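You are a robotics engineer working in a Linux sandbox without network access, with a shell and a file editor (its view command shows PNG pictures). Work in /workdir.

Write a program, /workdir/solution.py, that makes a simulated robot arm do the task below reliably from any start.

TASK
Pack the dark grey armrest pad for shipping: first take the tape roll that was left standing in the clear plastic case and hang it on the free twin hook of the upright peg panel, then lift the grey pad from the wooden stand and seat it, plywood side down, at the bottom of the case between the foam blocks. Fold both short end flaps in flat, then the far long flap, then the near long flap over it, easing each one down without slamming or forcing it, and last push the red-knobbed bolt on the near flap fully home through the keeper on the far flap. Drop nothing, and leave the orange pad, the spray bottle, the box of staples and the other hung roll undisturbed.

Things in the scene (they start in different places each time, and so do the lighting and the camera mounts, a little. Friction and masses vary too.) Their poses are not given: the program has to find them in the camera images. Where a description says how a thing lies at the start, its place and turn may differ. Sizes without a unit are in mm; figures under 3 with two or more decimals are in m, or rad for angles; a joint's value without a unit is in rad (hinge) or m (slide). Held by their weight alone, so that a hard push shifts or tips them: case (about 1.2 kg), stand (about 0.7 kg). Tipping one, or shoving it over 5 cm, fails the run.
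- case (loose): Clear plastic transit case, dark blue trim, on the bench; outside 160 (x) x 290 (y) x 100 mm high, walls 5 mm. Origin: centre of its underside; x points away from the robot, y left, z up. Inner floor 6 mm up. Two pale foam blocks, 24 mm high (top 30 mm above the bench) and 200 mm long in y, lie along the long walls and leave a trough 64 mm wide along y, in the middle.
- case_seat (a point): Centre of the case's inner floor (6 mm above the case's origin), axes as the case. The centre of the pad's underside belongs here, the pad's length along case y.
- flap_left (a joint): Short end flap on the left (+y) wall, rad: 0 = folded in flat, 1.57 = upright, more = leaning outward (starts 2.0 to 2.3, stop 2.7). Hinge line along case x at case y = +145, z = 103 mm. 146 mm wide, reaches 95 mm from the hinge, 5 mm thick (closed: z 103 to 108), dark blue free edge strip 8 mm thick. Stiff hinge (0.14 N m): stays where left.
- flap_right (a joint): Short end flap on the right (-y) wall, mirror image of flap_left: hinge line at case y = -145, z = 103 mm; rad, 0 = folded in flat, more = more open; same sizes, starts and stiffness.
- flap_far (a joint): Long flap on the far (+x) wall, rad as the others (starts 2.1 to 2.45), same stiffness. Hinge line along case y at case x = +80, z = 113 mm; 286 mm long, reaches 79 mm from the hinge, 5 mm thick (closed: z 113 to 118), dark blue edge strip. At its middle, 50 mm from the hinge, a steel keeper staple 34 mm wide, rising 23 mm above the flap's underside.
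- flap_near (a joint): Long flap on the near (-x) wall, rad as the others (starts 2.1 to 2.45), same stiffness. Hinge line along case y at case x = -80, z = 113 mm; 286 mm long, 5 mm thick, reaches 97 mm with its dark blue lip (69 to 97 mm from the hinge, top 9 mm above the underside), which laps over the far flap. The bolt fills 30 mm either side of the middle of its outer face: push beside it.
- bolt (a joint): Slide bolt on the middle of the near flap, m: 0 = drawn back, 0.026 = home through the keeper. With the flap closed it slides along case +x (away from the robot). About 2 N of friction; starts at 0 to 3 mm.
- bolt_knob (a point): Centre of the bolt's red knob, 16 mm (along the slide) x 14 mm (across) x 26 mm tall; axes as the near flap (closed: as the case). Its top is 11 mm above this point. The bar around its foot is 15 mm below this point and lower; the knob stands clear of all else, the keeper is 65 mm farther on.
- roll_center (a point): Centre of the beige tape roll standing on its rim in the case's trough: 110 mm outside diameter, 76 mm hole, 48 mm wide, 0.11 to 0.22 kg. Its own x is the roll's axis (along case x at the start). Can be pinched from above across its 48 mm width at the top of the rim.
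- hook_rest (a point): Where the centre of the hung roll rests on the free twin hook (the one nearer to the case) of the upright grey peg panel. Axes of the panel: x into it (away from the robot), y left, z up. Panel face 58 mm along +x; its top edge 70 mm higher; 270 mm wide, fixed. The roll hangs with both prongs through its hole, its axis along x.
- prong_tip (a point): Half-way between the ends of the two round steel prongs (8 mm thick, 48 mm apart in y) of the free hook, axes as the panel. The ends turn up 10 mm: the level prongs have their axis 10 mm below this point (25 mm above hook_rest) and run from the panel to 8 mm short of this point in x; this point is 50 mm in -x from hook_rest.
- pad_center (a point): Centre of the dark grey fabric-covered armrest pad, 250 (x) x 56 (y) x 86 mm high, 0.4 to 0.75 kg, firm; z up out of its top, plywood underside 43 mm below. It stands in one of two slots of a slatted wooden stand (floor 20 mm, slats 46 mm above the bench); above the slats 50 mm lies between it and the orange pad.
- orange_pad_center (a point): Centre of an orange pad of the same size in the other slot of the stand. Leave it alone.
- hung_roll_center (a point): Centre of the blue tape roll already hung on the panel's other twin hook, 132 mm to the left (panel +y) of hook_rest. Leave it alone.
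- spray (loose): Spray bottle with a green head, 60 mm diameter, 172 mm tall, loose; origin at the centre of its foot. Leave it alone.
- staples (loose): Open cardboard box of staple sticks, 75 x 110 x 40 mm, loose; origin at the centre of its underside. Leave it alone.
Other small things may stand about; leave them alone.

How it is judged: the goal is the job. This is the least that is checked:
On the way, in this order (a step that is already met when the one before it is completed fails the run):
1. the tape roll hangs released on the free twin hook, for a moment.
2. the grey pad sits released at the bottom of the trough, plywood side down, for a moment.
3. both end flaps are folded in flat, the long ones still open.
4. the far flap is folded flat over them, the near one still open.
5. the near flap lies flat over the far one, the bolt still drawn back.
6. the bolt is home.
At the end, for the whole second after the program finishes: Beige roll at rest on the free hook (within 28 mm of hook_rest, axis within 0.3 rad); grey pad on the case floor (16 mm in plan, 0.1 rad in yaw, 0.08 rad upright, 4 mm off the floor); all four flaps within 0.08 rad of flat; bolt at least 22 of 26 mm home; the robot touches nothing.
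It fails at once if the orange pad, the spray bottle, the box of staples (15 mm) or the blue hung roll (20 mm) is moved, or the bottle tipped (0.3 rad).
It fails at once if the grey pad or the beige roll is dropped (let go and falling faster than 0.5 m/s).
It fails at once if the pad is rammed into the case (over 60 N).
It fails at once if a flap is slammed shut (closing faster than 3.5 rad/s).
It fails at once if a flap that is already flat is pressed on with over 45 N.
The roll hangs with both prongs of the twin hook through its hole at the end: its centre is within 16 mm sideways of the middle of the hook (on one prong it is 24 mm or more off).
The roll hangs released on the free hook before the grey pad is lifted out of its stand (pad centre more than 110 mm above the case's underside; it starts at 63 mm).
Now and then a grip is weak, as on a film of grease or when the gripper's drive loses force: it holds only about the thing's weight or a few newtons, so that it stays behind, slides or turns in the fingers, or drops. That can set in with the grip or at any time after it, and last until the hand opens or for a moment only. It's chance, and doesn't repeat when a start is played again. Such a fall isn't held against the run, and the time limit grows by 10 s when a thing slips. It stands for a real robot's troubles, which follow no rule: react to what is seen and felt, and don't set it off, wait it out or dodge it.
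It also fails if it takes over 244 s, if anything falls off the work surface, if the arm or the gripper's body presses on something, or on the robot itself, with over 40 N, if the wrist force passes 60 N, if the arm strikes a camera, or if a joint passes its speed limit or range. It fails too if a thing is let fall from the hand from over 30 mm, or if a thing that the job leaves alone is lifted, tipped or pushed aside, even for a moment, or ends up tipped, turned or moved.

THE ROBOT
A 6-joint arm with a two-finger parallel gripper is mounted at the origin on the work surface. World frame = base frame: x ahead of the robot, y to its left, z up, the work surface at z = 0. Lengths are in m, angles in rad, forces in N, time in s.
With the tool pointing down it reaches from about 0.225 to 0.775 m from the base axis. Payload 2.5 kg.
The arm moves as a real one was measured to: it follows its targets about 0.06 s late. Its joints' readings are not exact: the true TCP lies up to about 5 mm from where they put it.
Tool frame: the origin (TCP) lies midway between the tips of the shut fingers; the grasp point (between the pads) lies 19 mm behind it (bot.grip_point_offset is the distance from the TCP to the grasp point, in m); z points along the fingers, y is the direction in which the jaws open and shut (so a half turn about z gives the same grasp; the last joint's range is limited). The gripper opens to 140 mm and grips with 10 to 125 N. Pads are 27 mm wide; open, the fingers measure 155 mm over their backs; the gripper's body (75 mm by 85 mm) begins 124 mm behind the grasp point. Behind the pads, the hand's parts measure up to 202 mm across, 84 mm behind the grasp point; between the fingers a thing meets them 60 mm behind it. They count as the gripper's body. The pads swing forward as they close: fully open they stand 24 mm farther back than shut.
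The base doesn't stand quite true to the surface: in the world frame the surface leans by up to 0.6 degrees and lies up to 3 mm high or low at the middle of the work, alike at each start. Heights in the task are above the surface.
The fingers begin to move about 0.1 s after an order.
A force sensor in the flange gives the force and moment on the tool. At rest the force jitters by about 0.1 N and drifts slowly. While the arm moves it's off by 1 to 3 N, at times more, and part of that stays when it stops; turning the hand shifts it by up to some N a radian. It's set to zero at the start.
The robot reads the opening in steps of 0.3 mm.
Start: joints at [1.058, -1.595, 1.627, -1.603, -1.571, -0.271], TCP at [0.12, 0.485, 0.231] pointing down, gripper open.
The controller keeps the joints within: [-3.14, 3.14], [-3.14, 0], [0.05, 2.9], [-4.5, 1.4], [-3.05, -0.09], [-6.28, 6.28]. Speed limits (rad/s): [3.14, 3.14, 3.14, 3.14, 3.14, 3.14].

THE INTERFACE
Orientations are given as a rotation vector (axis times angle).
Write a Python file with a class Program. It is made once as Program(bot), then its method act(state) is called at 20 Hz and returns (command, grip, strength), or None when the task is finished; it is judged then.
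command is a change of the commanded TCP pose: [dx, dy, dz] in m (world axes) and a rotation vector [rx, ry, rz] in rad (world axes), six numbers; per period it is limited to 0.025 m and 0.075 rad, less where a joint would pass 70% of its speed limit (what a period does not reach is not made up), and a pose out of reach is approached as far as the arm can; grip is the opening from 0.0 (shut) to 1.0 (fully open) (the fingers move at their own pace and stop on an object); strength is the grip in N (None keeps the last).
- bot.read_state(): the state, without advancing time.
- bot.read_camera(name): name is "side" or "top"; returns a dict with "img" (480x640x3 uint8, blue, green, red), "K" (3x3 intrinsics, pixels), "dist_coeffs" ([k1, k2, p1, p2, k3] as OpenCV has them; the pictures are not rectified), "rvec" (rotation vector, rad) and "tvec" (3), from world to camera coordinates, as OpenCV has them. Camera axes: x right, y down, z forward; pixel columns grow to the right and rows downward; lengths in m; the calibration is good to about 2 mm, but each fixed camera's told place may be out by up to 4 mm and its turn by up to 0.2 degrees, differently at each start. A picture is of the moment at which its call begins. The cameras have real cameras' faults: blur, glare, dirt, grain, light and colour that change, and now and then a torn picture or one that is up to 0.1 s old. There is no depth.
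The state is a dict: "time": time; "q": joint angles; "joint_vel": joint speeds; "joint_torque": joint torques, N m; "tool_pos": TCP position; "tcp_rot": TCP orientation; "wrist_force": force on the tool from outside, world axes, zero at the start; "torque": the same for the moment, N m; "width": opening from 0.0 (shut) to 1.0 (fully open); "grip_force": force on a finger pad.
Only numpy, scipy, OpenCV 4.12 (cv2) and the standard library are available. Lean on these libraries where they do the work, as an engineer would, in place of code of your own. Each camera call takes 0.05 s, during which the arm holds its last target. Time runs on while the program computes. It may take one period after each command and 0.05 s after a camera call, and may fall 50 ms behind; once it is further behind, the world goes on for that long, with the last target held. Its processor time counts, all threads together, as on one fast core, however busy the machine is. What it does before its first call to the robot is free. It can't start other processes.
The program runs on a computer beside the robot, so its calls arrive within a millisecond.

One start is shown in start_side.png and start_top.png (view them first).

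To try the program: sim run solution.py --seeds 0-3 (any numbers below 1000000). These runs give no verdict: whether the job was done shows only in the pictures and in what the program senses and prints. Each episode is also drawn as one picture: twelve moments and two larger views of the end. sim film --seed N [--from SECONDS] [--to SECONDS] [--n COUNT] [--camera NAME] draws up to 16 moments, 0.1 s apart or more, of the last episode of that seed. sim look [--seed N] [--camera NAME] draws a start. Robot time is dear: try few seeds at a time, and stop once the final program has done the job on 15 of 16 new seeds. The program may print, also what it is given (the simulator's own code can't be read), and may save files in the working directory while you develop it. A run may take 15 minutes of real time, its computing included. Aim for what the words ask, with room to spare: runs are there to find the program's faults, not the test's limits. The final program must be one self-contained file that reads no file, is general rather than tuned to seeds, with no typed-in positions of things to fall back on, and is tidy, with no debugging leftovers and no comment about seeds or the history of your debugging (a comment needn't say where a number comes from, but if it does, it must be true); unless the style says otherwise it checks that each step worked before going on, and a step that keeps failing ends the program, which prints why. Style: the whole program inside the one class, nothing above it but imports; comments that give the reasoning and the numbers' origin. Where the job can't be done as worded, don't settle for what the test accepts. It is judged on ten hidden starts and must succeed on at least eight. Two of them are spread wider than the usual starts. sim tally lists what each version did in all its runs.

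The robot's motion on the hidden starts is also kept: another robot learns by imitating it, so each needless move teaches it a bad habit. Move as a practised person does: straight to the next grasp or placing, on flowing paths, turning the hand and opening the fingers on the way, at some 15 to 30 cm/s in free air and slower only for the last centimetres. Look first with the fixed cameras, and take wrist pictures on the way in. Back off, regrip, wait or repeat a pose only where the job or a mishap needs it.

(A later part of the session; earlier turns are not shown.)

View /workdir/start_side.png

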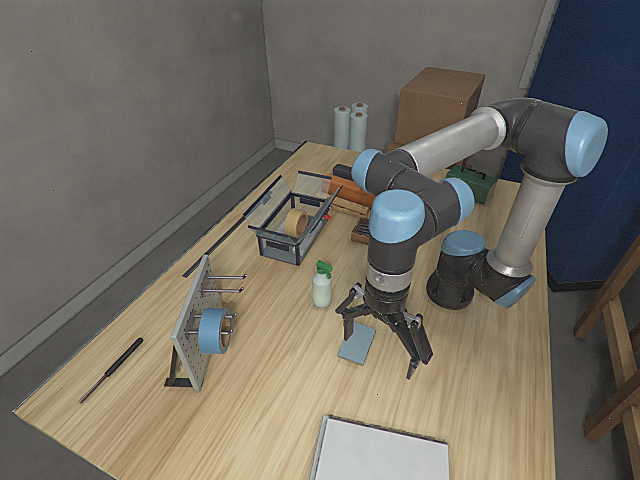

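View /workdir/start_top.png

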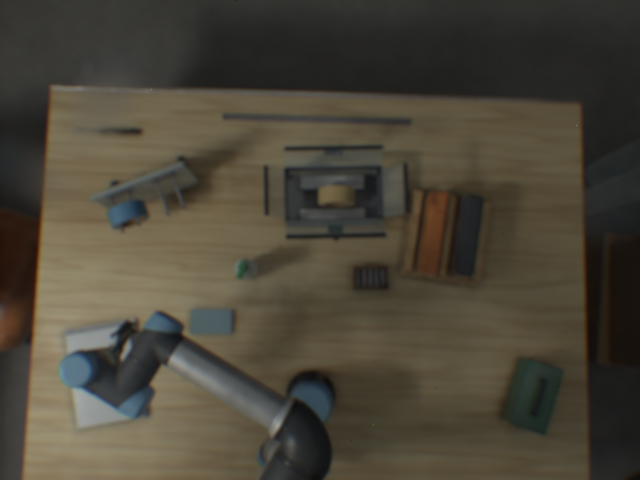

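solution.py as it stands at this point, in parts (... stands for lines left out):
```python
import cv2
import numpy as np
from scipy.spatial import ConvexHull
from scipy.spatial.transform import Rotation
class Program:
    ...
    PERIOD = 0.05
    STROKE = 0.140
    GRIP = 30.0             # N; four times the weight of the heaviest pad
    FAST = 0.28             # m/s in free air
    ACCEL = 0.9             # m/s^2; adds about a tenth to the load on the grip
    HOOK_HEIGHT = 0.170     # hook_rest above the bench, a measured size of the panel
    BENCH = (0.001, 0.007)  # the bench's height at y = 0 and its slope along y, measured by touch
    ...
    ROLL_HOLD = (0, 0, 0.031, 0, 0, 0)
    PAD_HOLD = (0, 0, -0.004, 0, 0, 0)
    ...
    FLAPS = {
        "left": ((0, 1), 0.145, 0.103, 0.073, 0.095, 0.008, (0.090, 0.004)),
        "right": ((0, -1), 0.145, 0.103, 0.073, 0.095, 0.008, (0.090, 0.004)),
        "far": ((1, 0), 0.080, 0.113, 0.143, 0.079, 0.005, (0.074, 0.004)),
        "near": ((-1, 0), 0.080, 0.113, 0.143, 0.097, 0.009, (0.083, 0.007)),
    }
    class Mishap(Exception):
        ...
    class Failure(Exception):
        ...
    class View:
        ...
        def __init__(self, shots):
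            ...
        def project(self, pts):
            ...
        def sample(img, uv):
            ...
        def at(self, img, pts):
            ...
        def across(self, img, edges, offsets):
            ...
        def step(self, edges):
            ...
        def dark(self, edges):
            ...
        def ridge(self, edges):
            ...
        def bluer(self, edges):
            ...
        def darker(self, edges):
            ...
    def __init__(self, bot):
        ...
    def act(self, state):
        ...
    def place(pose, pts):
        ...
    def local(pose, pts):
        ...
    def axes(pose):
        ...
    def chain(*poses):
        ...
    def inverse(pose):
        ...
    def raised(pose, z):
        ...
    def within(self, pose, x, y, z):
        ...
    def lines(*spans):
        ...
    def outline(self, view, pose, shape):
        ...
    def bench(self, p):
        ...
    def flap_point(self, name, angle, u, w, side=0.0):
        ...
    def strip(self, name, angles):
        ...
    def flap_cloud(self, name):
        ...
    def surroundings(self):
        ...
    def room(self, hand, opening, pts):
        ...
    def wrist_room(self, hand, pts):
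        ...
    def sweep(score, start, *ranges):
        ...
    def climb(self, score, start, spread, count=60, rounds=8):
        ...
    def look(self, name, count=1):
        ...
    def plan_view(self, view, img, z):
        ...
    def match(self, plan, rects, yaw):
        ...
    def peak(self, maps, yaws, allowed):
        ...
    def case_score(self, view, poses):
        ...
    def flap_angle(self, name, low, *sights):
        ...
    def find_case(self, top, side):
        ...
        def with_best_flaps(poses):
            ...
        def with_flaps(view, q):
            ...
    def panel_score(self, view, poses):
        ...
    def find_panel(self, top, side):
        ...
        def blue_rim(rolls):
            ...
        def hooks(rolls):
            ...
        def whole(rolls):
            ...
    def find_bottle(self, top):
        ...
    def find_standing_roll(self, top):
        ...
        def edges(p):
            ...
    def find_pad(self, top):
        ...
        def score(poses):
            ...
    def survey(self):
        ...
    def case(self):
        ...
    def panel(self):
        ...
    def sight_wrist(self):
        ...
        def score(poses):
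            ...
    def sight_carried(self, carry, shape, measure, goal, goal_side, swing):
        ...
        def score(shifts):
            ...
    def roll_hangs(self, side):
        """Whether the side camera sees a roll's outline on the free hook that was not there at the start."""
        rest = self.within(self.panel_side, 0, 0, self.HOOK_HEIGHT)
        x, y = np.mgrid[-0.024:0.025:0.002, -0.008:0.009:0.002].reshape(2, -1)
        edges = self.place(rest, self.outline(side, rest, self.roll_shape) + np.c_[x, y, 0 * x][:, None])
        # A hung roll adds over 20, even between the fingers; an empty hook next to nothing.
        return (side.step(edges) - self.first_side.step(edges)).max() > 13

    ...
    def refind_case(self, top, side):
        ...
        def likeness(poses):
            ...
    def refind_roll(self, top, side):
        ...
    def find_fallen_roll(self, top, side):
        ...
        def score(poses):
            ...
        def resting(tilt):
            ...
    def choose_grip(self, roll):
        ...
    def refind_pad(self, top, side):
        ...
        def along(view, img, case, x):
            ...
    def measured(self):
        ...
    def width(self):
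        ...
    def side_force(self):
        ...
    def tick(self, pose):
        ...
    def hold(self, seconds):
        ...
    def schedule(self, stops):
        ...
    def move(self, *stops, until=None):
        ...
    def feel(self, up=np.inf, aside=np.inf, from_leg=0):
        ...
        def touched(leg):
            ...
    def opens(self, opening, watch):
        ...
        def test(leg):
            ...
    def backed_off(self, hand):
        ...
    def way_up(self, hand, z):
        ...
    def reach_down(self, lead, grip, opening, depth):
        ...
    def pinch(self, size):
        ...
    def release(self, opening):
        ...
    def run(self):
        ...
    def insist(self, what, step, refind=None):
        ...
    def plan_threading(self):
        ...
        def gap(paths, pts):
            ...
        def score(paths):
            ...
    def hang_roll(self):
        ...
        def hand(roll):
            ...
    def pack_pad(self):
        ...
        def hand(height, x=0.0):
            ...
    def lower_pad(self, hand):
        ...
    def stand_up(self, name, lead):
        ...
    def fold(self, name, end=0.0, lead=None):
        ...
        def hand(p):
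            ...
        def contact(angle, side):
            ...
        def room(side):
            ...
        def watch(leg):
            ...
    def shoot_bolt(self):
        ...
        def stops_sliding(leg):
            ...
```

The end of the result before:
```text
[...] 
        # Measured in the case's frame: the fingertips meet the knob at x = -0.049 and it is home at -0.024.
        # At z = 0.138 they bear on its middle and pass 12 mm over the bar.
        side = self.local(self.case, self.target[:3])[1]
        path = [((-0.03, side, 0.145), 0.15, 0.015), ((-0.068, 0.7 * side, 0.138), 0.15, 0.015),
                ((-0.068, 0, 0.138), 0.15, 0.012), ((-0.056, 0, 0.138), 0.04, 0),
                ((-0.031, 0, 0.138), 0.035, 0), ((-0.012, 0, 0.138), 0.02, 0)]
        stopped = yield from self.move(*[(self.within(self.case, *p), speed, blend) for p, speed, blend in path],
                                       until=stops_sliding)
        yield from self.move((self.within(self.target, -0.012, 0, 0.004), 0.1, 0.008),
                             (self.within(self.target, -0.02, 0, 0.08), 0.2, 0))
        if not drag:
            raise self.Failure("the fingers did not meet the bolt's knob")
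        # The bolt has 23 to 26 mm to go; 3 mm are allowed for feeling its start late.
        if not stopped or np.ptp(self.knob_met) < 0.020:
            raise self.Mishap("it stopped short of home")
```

```bash
cd /workdir && python3 - <<'E'
s=open('solution.py').read()
a="""        # A hung roll adds over 20, even between the fingers; an empty hook next to nothing.
        return (side.step(edges) - self.first_side.step(edges)).max() > 13"""
b="""        # Measured: a hung roll adds about 20 or more, even between the fingers; an empty hook up to 6.
        return (side.step(edges) - self.first_side.step(edges)).max() > 12"""
assert a in s
open('solution.py','w').write(s.replace(a,b))
E
awk 'length>120' solution.py; python3 -m pyflakes solution.py; md5sum solution.py; time sim run solution.py --seeds 100-103
```

```text
29ecaaf576b4517dcc0ff4a78f1760b0  solution.py
seed 100: ran (42.17 s, 0.12 s of it while the program computed)
  peaks (forces smoothed over 0.04 s; joint_speed as a share of its limit): {'wrist_N': 18.2, 'joint_speed': 0.4}
  printed:
    Packed.
seed 101: ran (42.16 s, 0.11 s of it while the program computed)
  peaks (forces smoothed over 0.04 s; joint_speed as a share of its limit): {'wrist_N': 16.42, 'joint_speed': 0.37}
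  printed:
    Packed.
seed 102: ran (42.05 s, 0.15 s of it while the program computed)
  peaks (forces smoothed over 0.04 s; joint_speed as a share of its limit): {'wrist_N': 17.69, 'joint_speed': 0.37}
  printed:
    Packed.
seed 103: ran (43.14 s, 0.09 s of it while the program computed)
  peaks (forces smoothed over 0.04 s; joint_speed as a share of its limit): {'wrist_N': 15.3, 'joint_speed': 0.36}
  printed:
    Packed.
seed 100 drawn, picture: /workdir/pics/film_80_100.png
seed 101 drawn, picture: /workdir/pics/film_80_101.png
seed 102 drawn, picture: /workdir/pics/film_80_102.png
seed 103 drawn, picture: /workdir/pics/film_80_103.png
4 run

real	2m10.075s
user	0m0.075s
sys	0m0.000s
```

View /workdir/pics/film_80_100.png

View /workdir/pics/film_80_101.png

View /workdir/pics/film_80_102.png

View /workdir/pics/film_80_103.png

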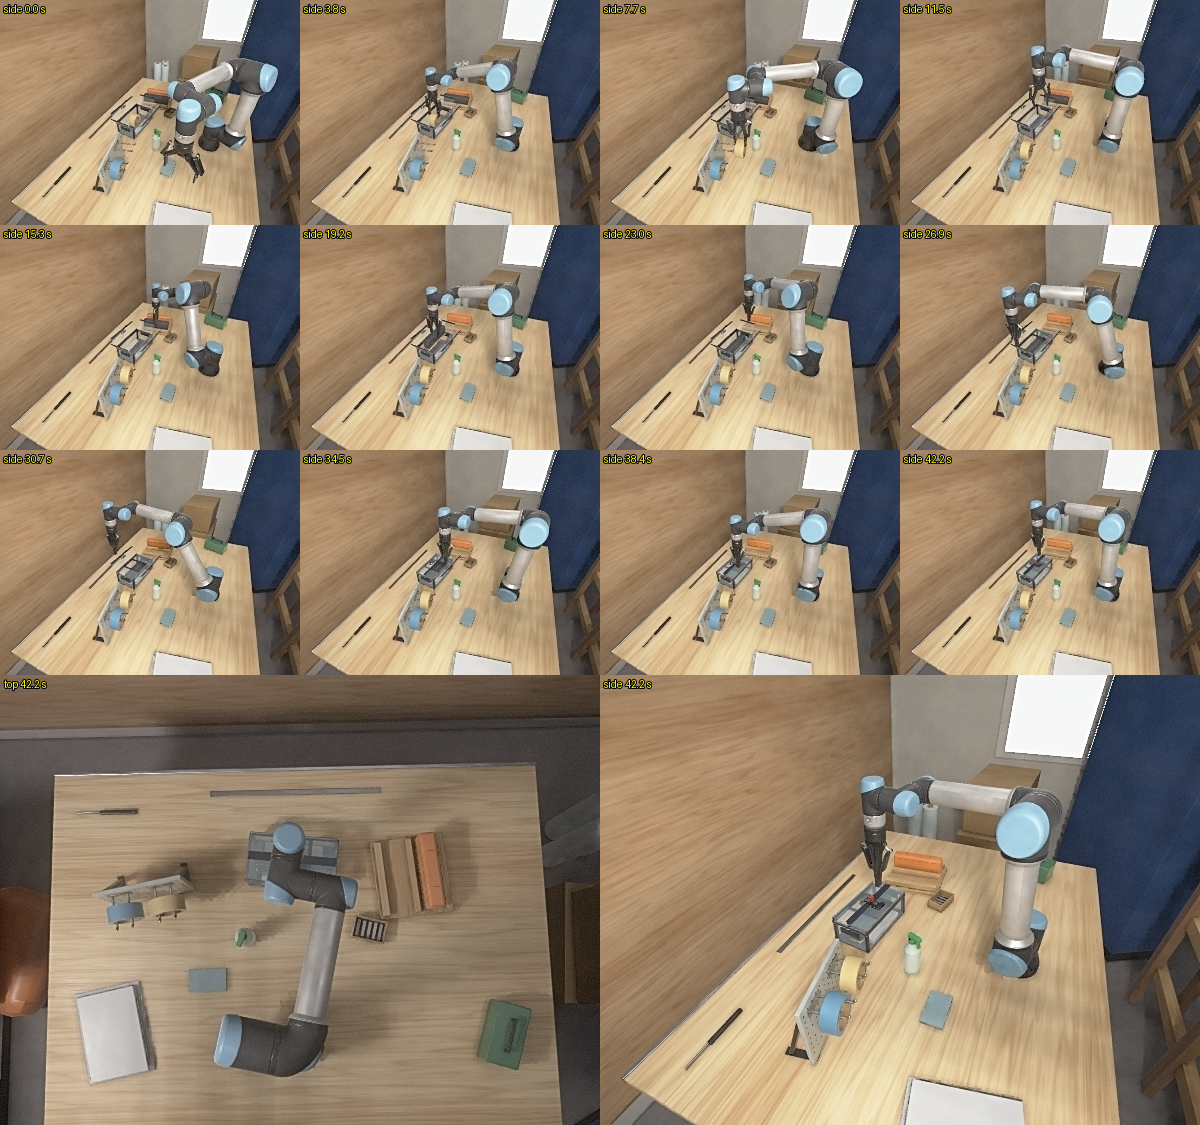

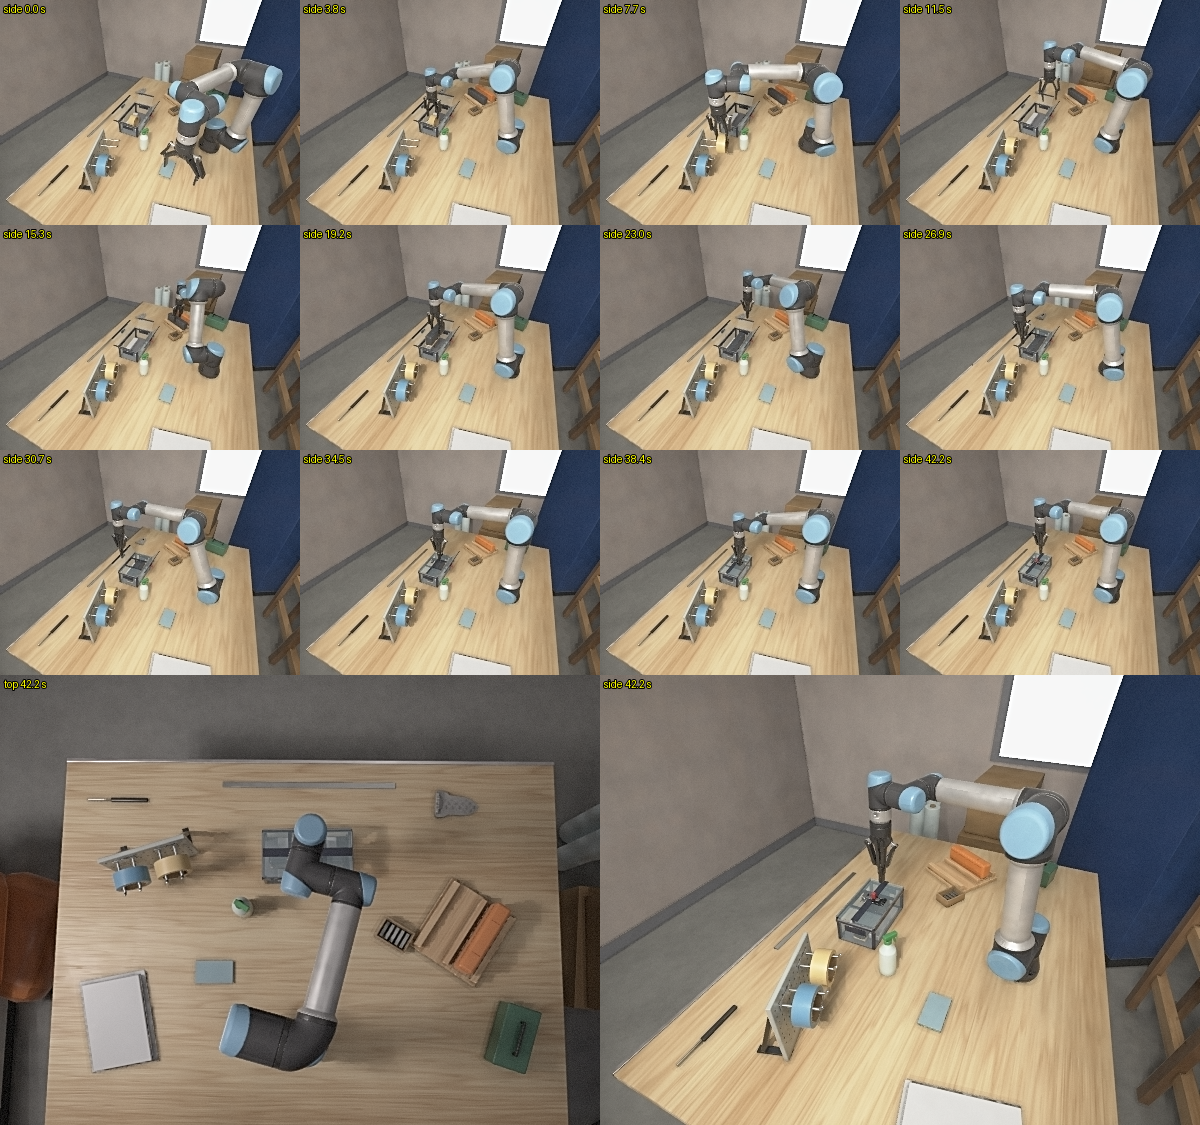

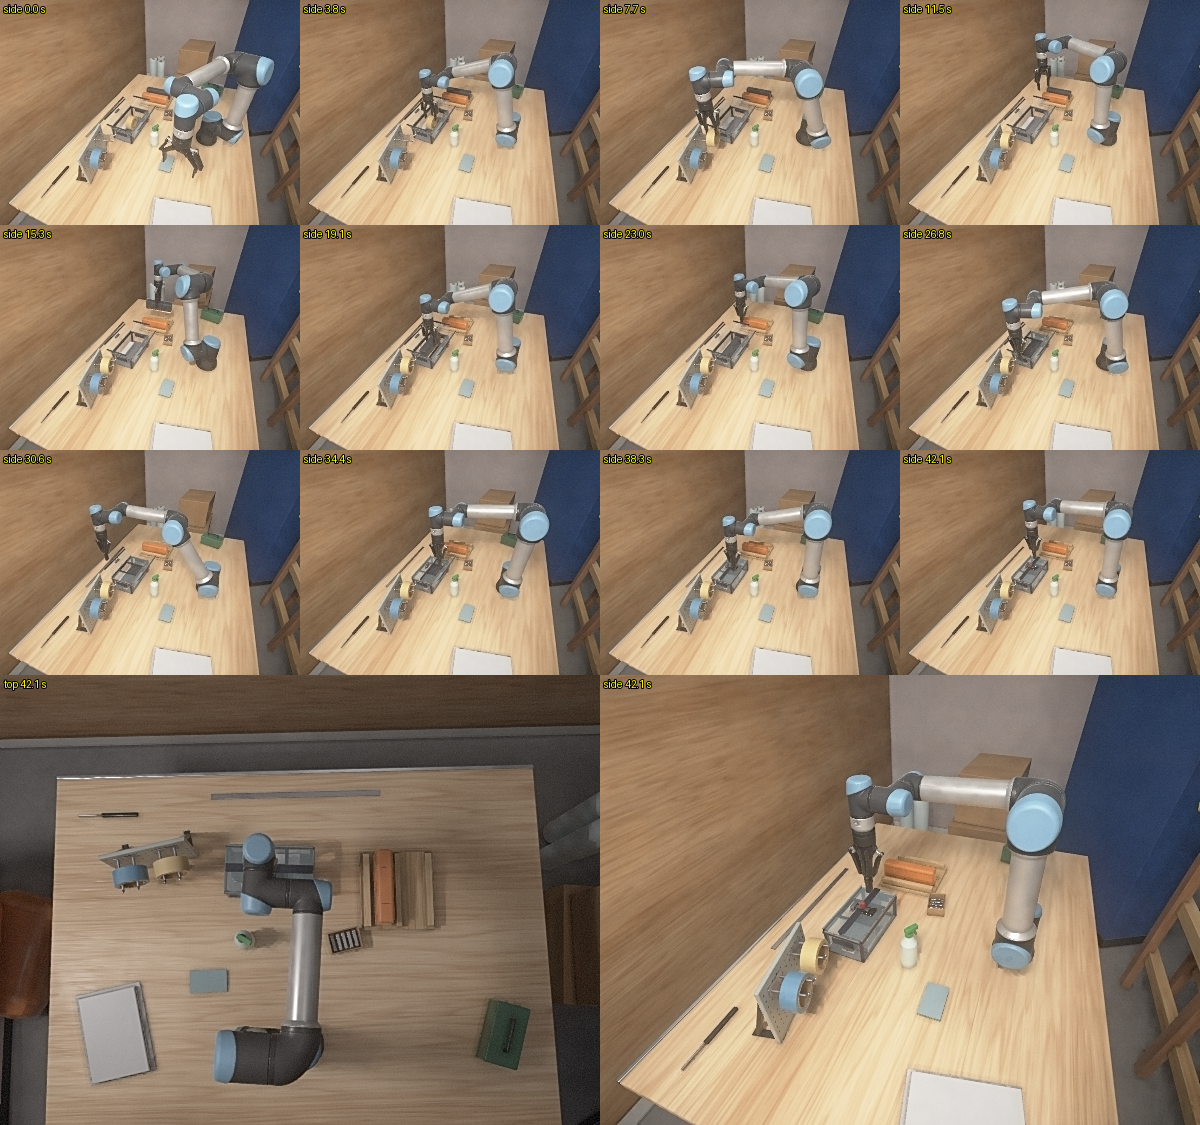

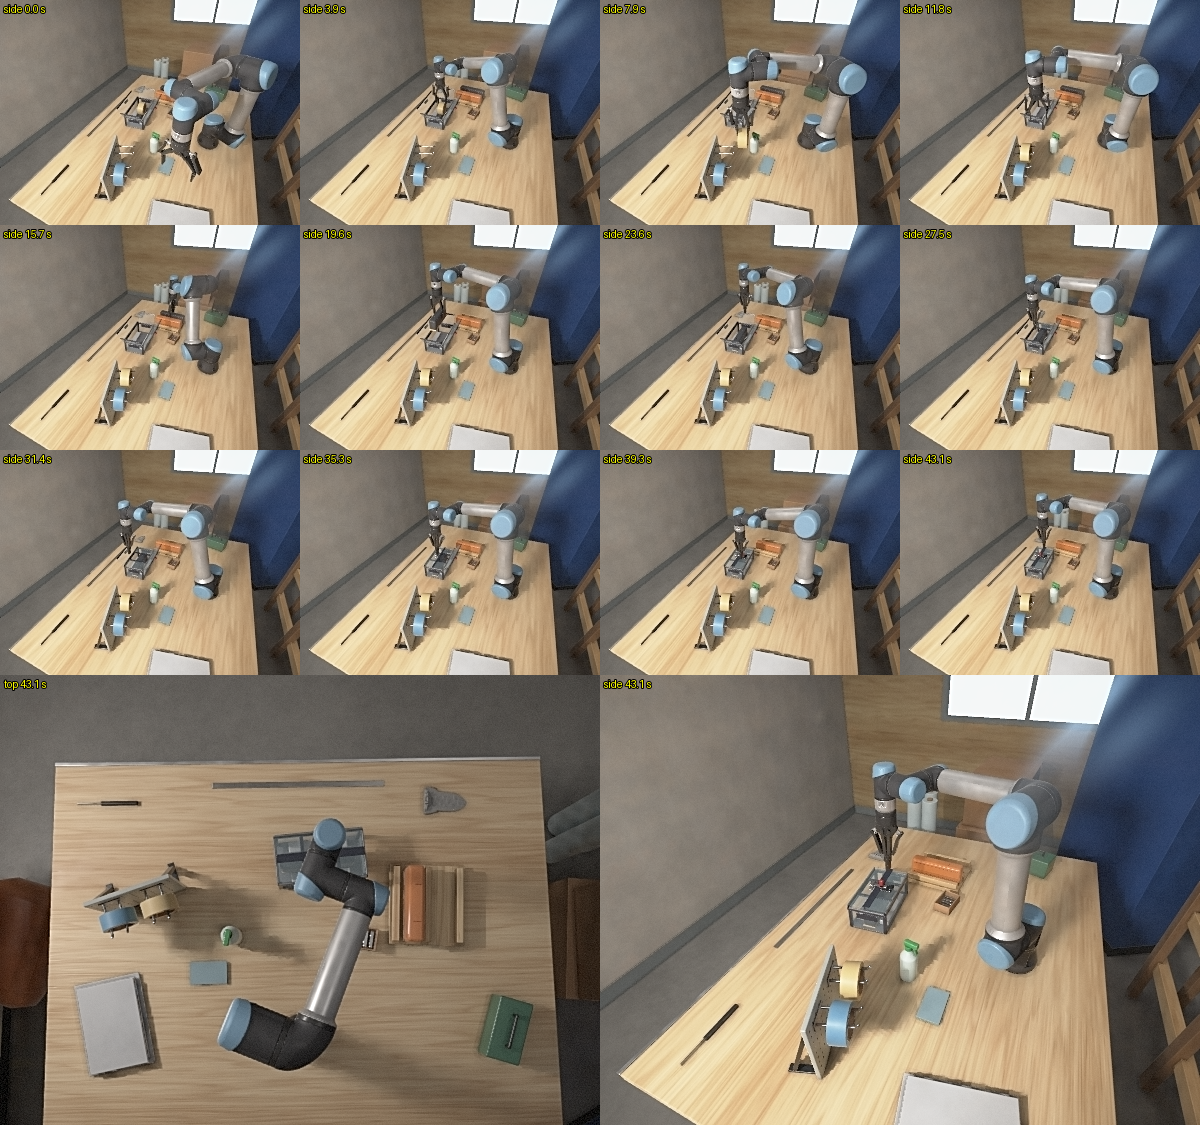

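```bash
cd /workdir && sim run solution.py --seeds 104-109
```

```text
seed 104: ran (41.54 s, 0.14 s of it while the program computed)
  peaks (forces smoothed over 0.04 s; joint_speed as a share of its limit): {'wrist_N': 12.65, 'joint_speed': 0.4}
  printed:
    Packed.
seed 105: ran (40.74 s, 0.14 s of it while the program computed)
  peaks (forces smoothed over 0.04 s; joint_speed as a share of its limit): {'wrist_N': 17.19, 'joint_speed': 0.39}
  printed:
    Packed.
seed 106: ran (40.84 s, 0.14 s of it while the program computed)
  peaks (forces smoothed over 0.04 s; joint_speed as a share of its limit): {'wrist_N': 17.49, 'joint_speed': 0.39}
  printed:
    Packed.
seed 107: ran (42.12 s, 0.27 s of it while the program computed)
  peaks (forces smoothed over 0.04 s; joint_speed as a share of its limit): {'wrist_N': 17.58, 'joint_speed': 0.36}
  printed:
    Packed.
seed 108: ran (42.58 s, 0.07 s of it while the program computed)
  peaks (forces smoothed over 0.04 s; joint_speed as a share of its limit): {'wrist_N': 13.58, 'joint_speed': 0.35}
  printed:
    Packed.
seed 109: ran (42.41 s, 0.31 s of it while the program computed)
  peaks (forces smoothed over 0.04 s; joint_speed as a share of its limit): {'wrist_N': 16.63, 'joint_speed': 0.39}
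  printed:
    Packed.
seed 104 drawn, picture: /workdir/pics/film_86_104.png
seed 105 drawn, picture: /workdir/pics/film_86_105.png
seed 106 drawn, picture: /workdir/pics/film_86_106.png
seed 107 drawn, picture: /workdir/pics/film_86_107.png
seed 108 drawn, picture: /workdir/pics/film_86_108.png
seed 109 drawn, picture: /workdir/pics/film_86_109.png
6 run
```

```bash
cd /workdir && cat > dev/ends.py <<'E'
import sys, cv2, numpy as np
rows=[]
for f in sys.argv[2:]:
    im=cv2.imread(f)
    first=cv2.resize(im[0:225,0:300],(600,450),interpolation=cv2.INTER_CUBIC)[130:430,120:480]
    top=im[675+100:675+330,60:540]
    side=im[675+130:675+430,600+120:600+480]
    top=cv2.resize(top,(int(480*300/230),300),interpolation=cv2.INTER_CUBIC)
    r=np.hstack([first,side,top]); cv2.putText(r,f.split('_')[-1],(4,20),0,0.6,(0,255,255),2)
    rows.append(r)
cv2.imwrite(sys.argv[1],np.vstack(rows))
E
python3 dev/ends.py /tmp/a.png pics/film_86_10[4-6].png; python3 dev/ends.py /tmp/b.png pics/film_86_10[7-9].png
```

View /tmp/a.png

View /tmp/b.png

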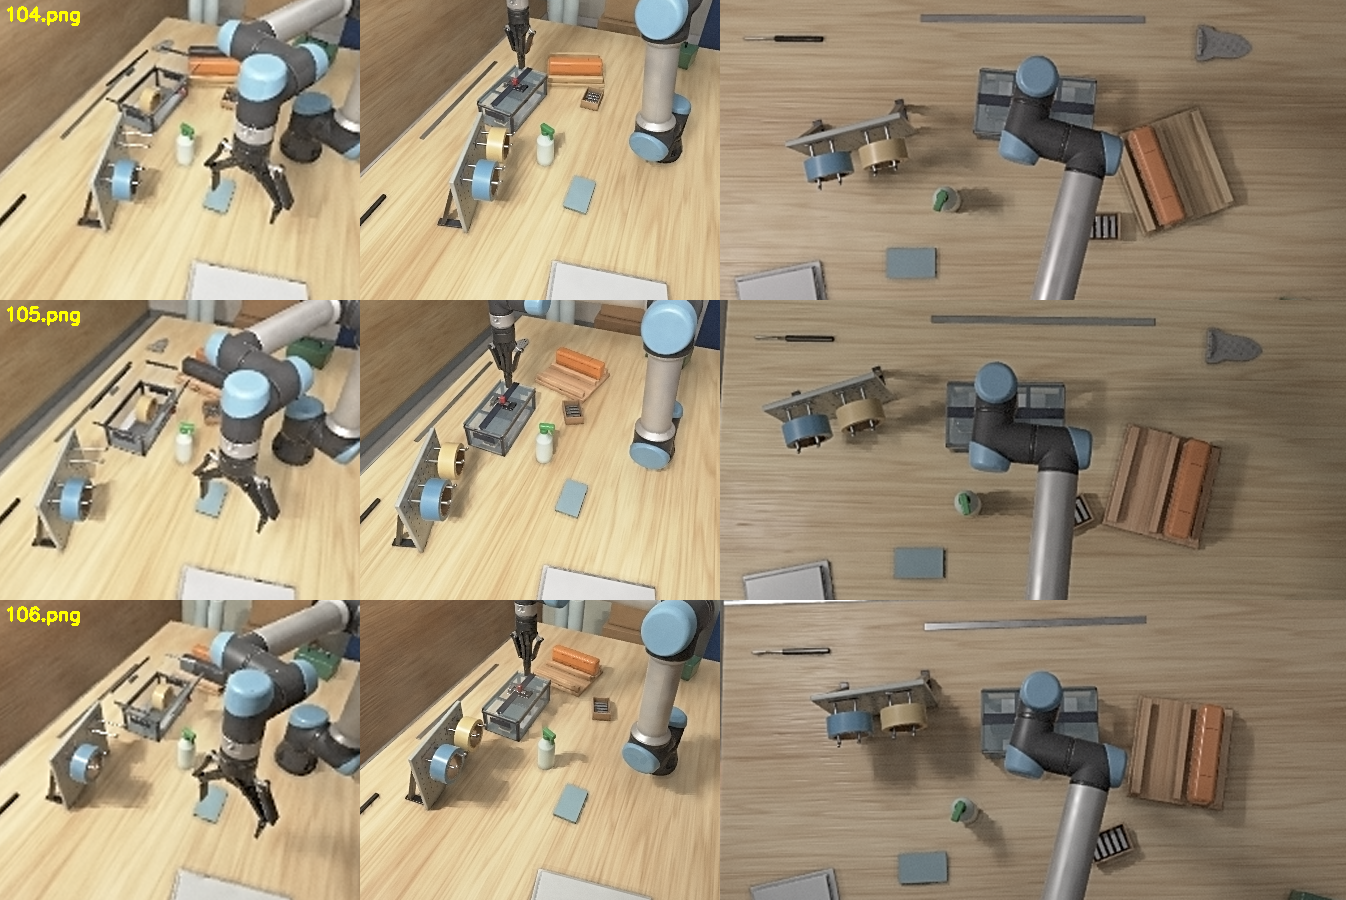

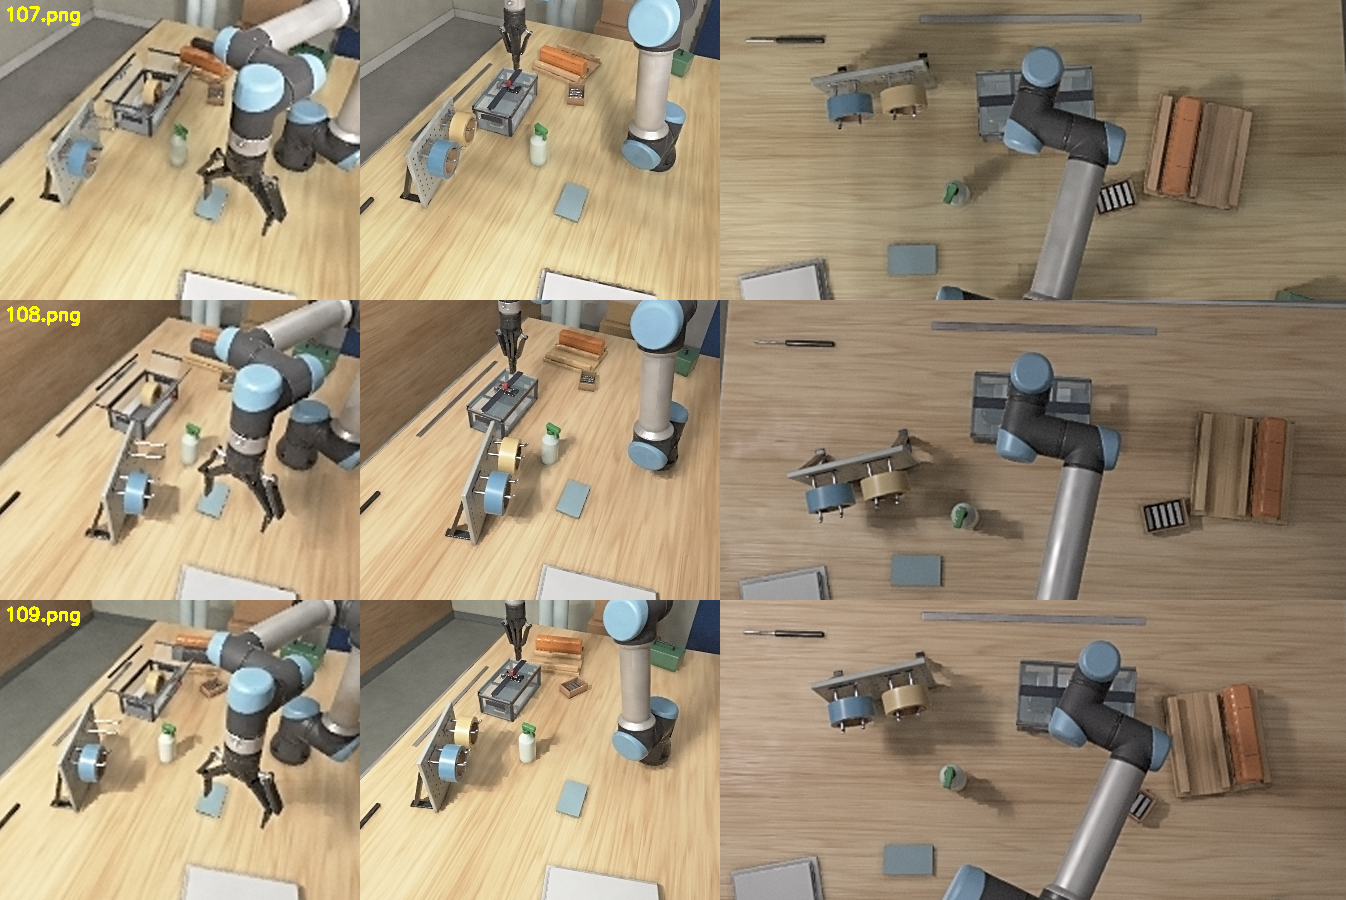

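```bash
cd /workdir && sim run solution.py --seeds 110-115
```

```text
seed 110: ran (42.09 s, 0.24 s of it while the program computed)
  peaks (forces smoothed over 0.04 s; joint_speed as a share of its limit): {'wrist_N': 16.57, 'joint_speed': 0.36}
  printed:
    Packed.
seed 111: ran (42.4 s, 0.35 s of it while the program computed)
  peaks (forces smoothed over 0.04 s; joint_speed as a share of its limit): {'wrist_N': 17.17, 'joint_speed': 0.4}
  printed:
    Packed.
seed 112: ran (42.53 s, 0.18 s of it while the program computed)
  peaks (forces smoothed over 0.04 s; joint_speed as a share of its limit): {'wrist_N': 18.16, 'joint_speed': 0.36}
  printed:
    Packed.
seed 113: ran (49.98 s, 0.42 s of it while the program computed)
  peaks (forces smoothed over 0.04 s; joint_speed as a share of its limit): {'wrist_N': 15.86, 'joint_speed': 0.37}
  printed:
    Seating the pad: it slipped out of the fingers.
    Packed.
seed 114: ran (42.51 s, 0.11 s of it while the program computed)
  peaks (forces smoothed over 0.04 s; joint_speed as a share of its limit): {'wrist_N': 15.93, 'joint_speed': 0.36}
  printed:
    Packed.
seed 115: ran (41.78 s, 0.07 s of it while the program computed)
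  peaks (forces smoothed over 0.04 s; joint_speed as a share of its limit): {'wrist_N': 16.41, 'joint_speed': 0.4}
  printed:
    Packed.
seed 110 drawn, picture: /workdir/pics/film_92_110.png
seed 111 drawn, picture: /workdir/pics/film_92_111.png
seed 112 drawn, picture: /workdir/pics/film_92_112.png
seed 113 drawn, picture: /workdir/pics/film_92_113.png
seed 114 drawn, picture: /workdir/pics/film_92_114.png
seed 115 drawn, picture: /workdir/pics/film_92_115.png
6 run
```

```bash
cd /workdir && python3 dev/ends.py /tmp/a.png pics/film_92_11[0-2].png; python3 dev/ends.py /tmp/b.png pics/film_92_11[3-5].png; sim film --seed 113 --from 13 --to 25 --n 16 --camera side; md5sum solution.py; sim tally
```

View /tmp/a.png

View /tmp/b.png

```text
picture: /workdir/pics/part_3_113.png
29ecaaf576b4517dcc0ff4a78f1760b0  solution.py
versions 1-4: 27 runs
version 5, trial.py: 1 runs, on seeds 3; peak wrist force 16 N, highest fall 0 mm, largest shift of a thing to be left alone 0 mm
version 6, trial.py: 6 runs, on seeds 17-22; peak wrist force 22 N, highest fall 2 mm, largest shift of a thing to be left alone 10 mm
version 7, trial.py: 8 runs, on seeds 24-31; peak wrist force 8 N, highest fall 157 mm, largest shift of a thing to be left alone 0 mm
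version 8, trial.py: 12 runs, on seeds 2,18,21-22,32-39; peak wrist force 24 N, highest fall 188 mm, largest shift of a thing to be left alone 16 mm
version 9, trial.py: 4 runs, on seeds 40-43; peak wrist force 42 N, highest fall 138 mm, largest shift of a thing to be left alone 2 mm
version 10, trial.py: 4 runs, on seeds 44-47; peak wrist force 22 N, highest fall 117 mm, largest shift of a thing to be left alone 0 mm
version 11, trial.py: 4 runs, on seeds 29,31,48-49; peak wrist force 24 N, highest fall 108 mm, largest shift of a thing to be left alone 2 mm
version 12, trial.py: 1 runs, on seeds 31; peak wrist force 16 N, highest fall 0 mm, largest shift of a thing to be left alone 0 mm
version 13, trial.py: 4 runs, on seeds 50-53; peak wrist force 22 N, highest fall 0 mm, largest shift of a thing to be left alone 0 mm
version 14, trial.py: 3 runs, on seeds 21,54-55; peak wrist force 44 N, highest fall 23 mm, largest shift of a thing to be left alone 4 mm
version 15, trial.py: 2 runs, on seeds 18,21; peak wrist force 18 N, highest fall 0 mm, largest shift of a thing to be left alone 0 mm
version 16, solution.py as it stands: 16 runs, on seeds 100-115; peak wrist force 18 N, highest fall 0 mm, largest shift of a thing to be left alone 0 mm
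```

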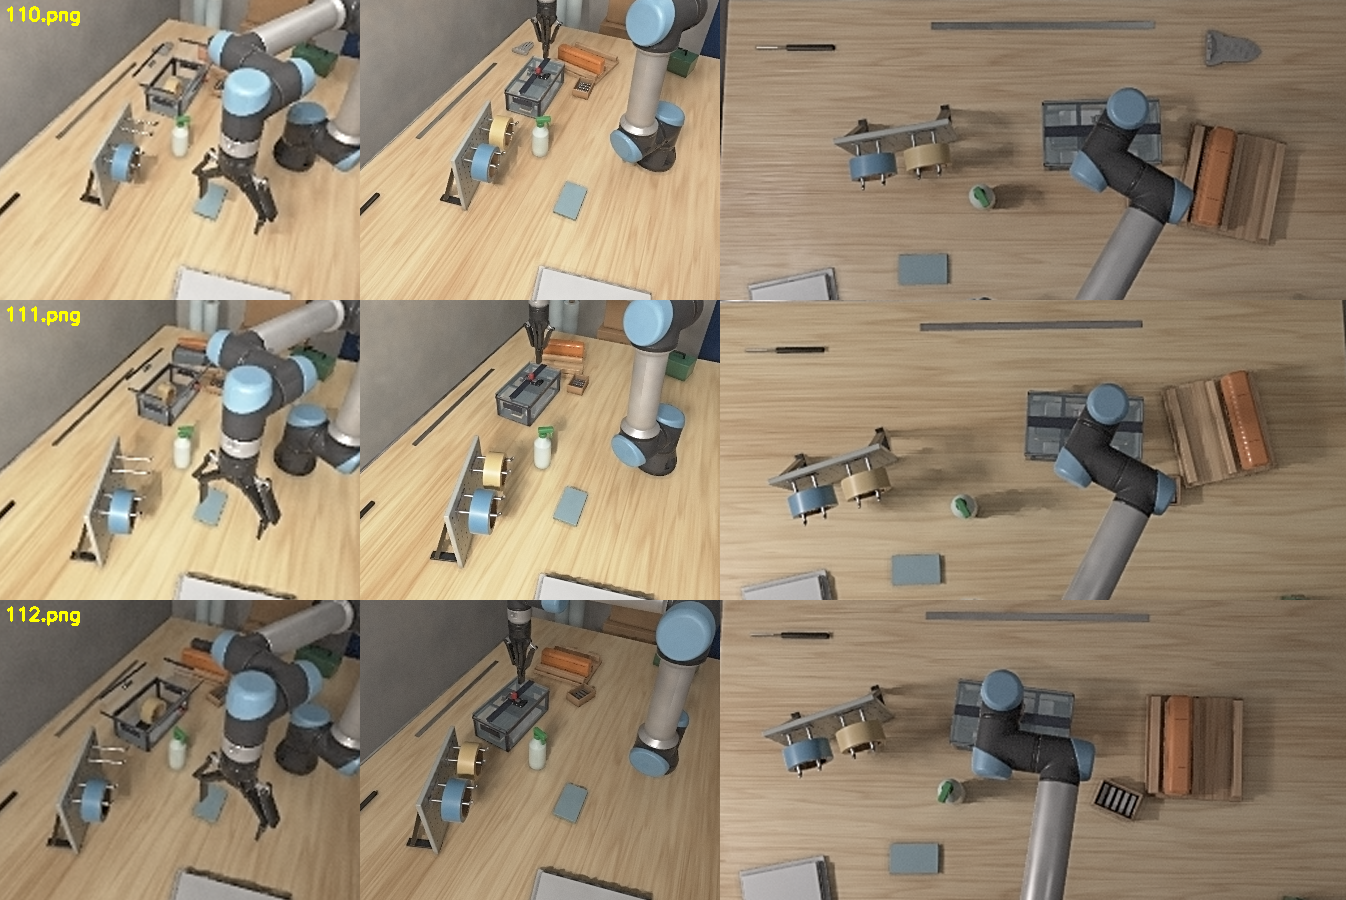

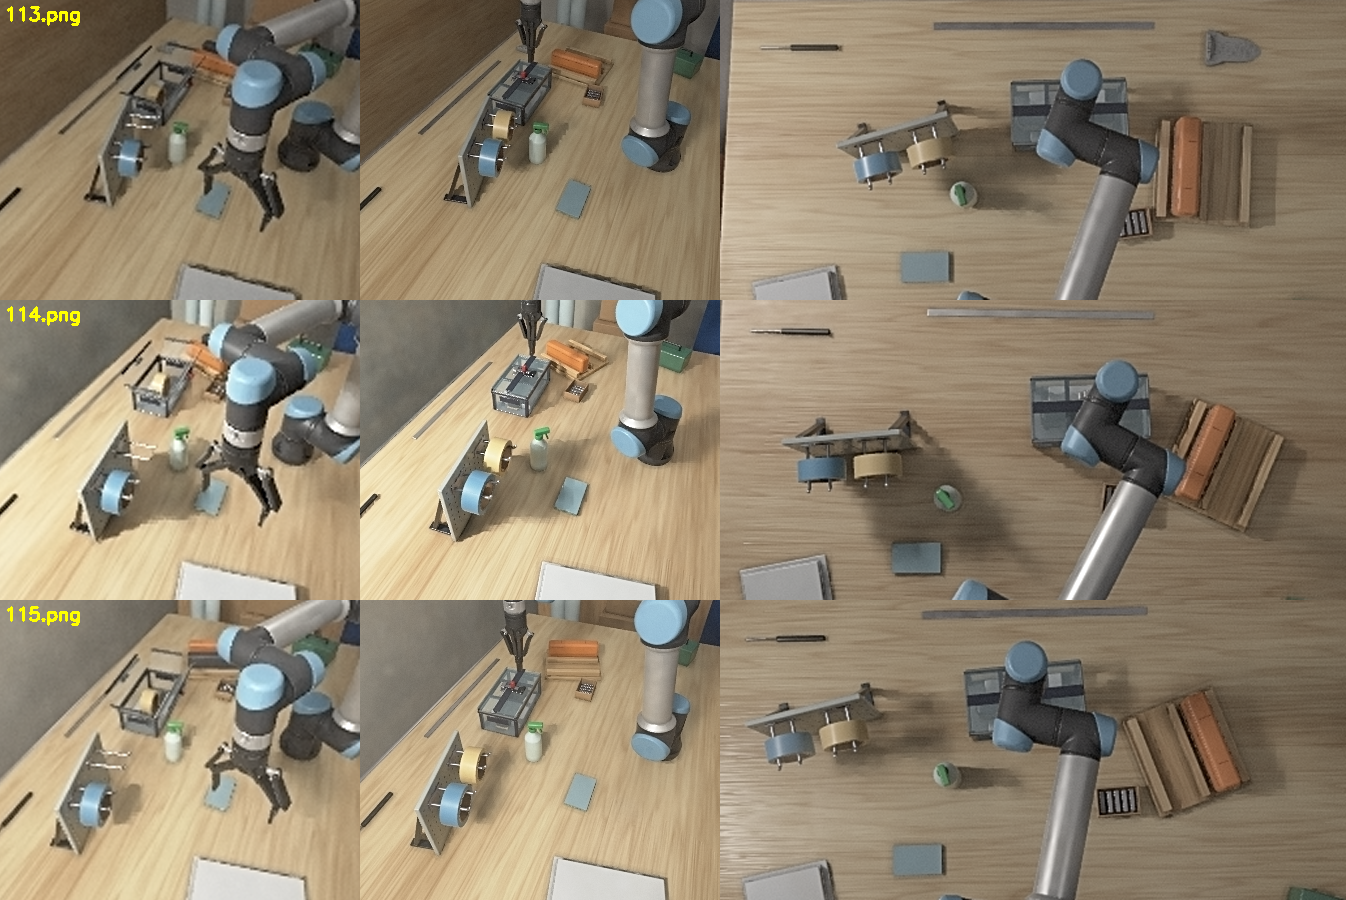

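View /workdir/pics/part_3_113.png

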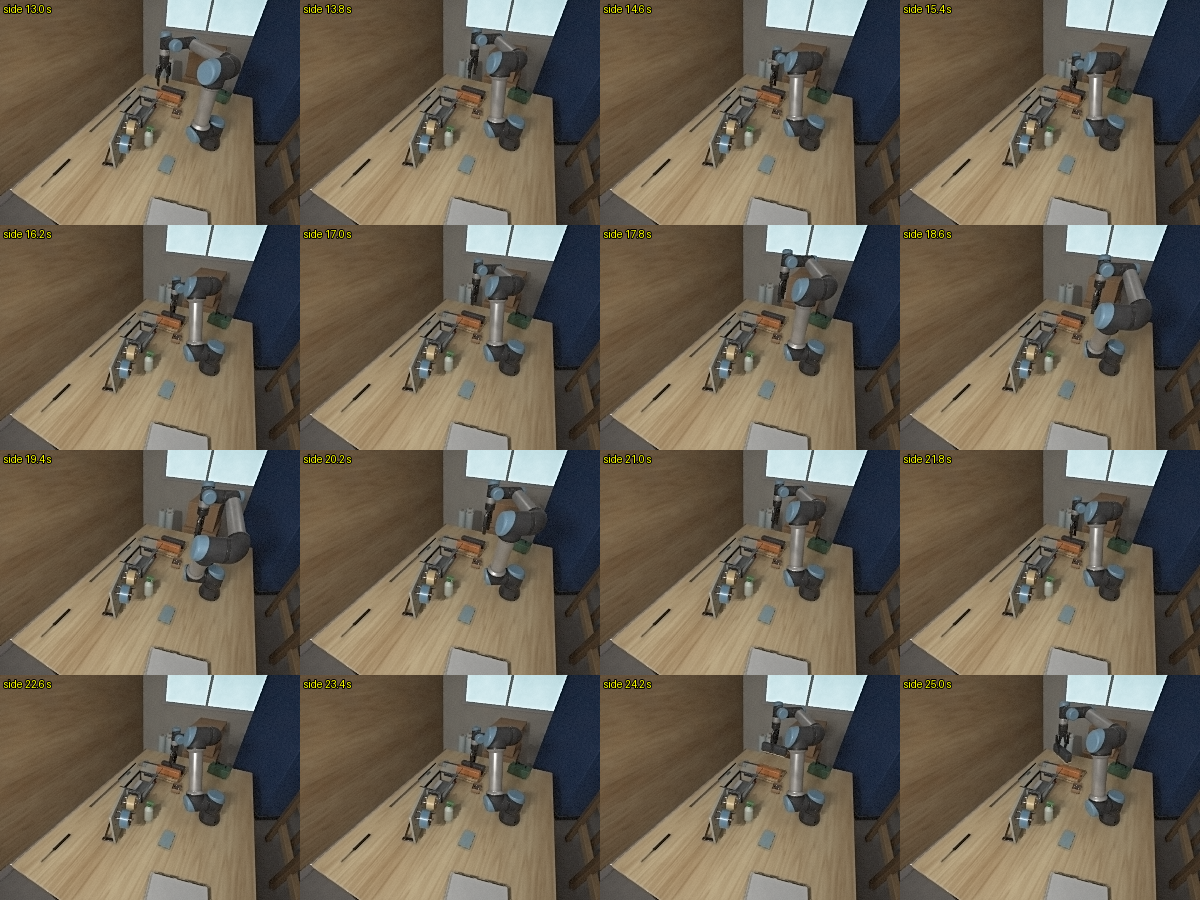

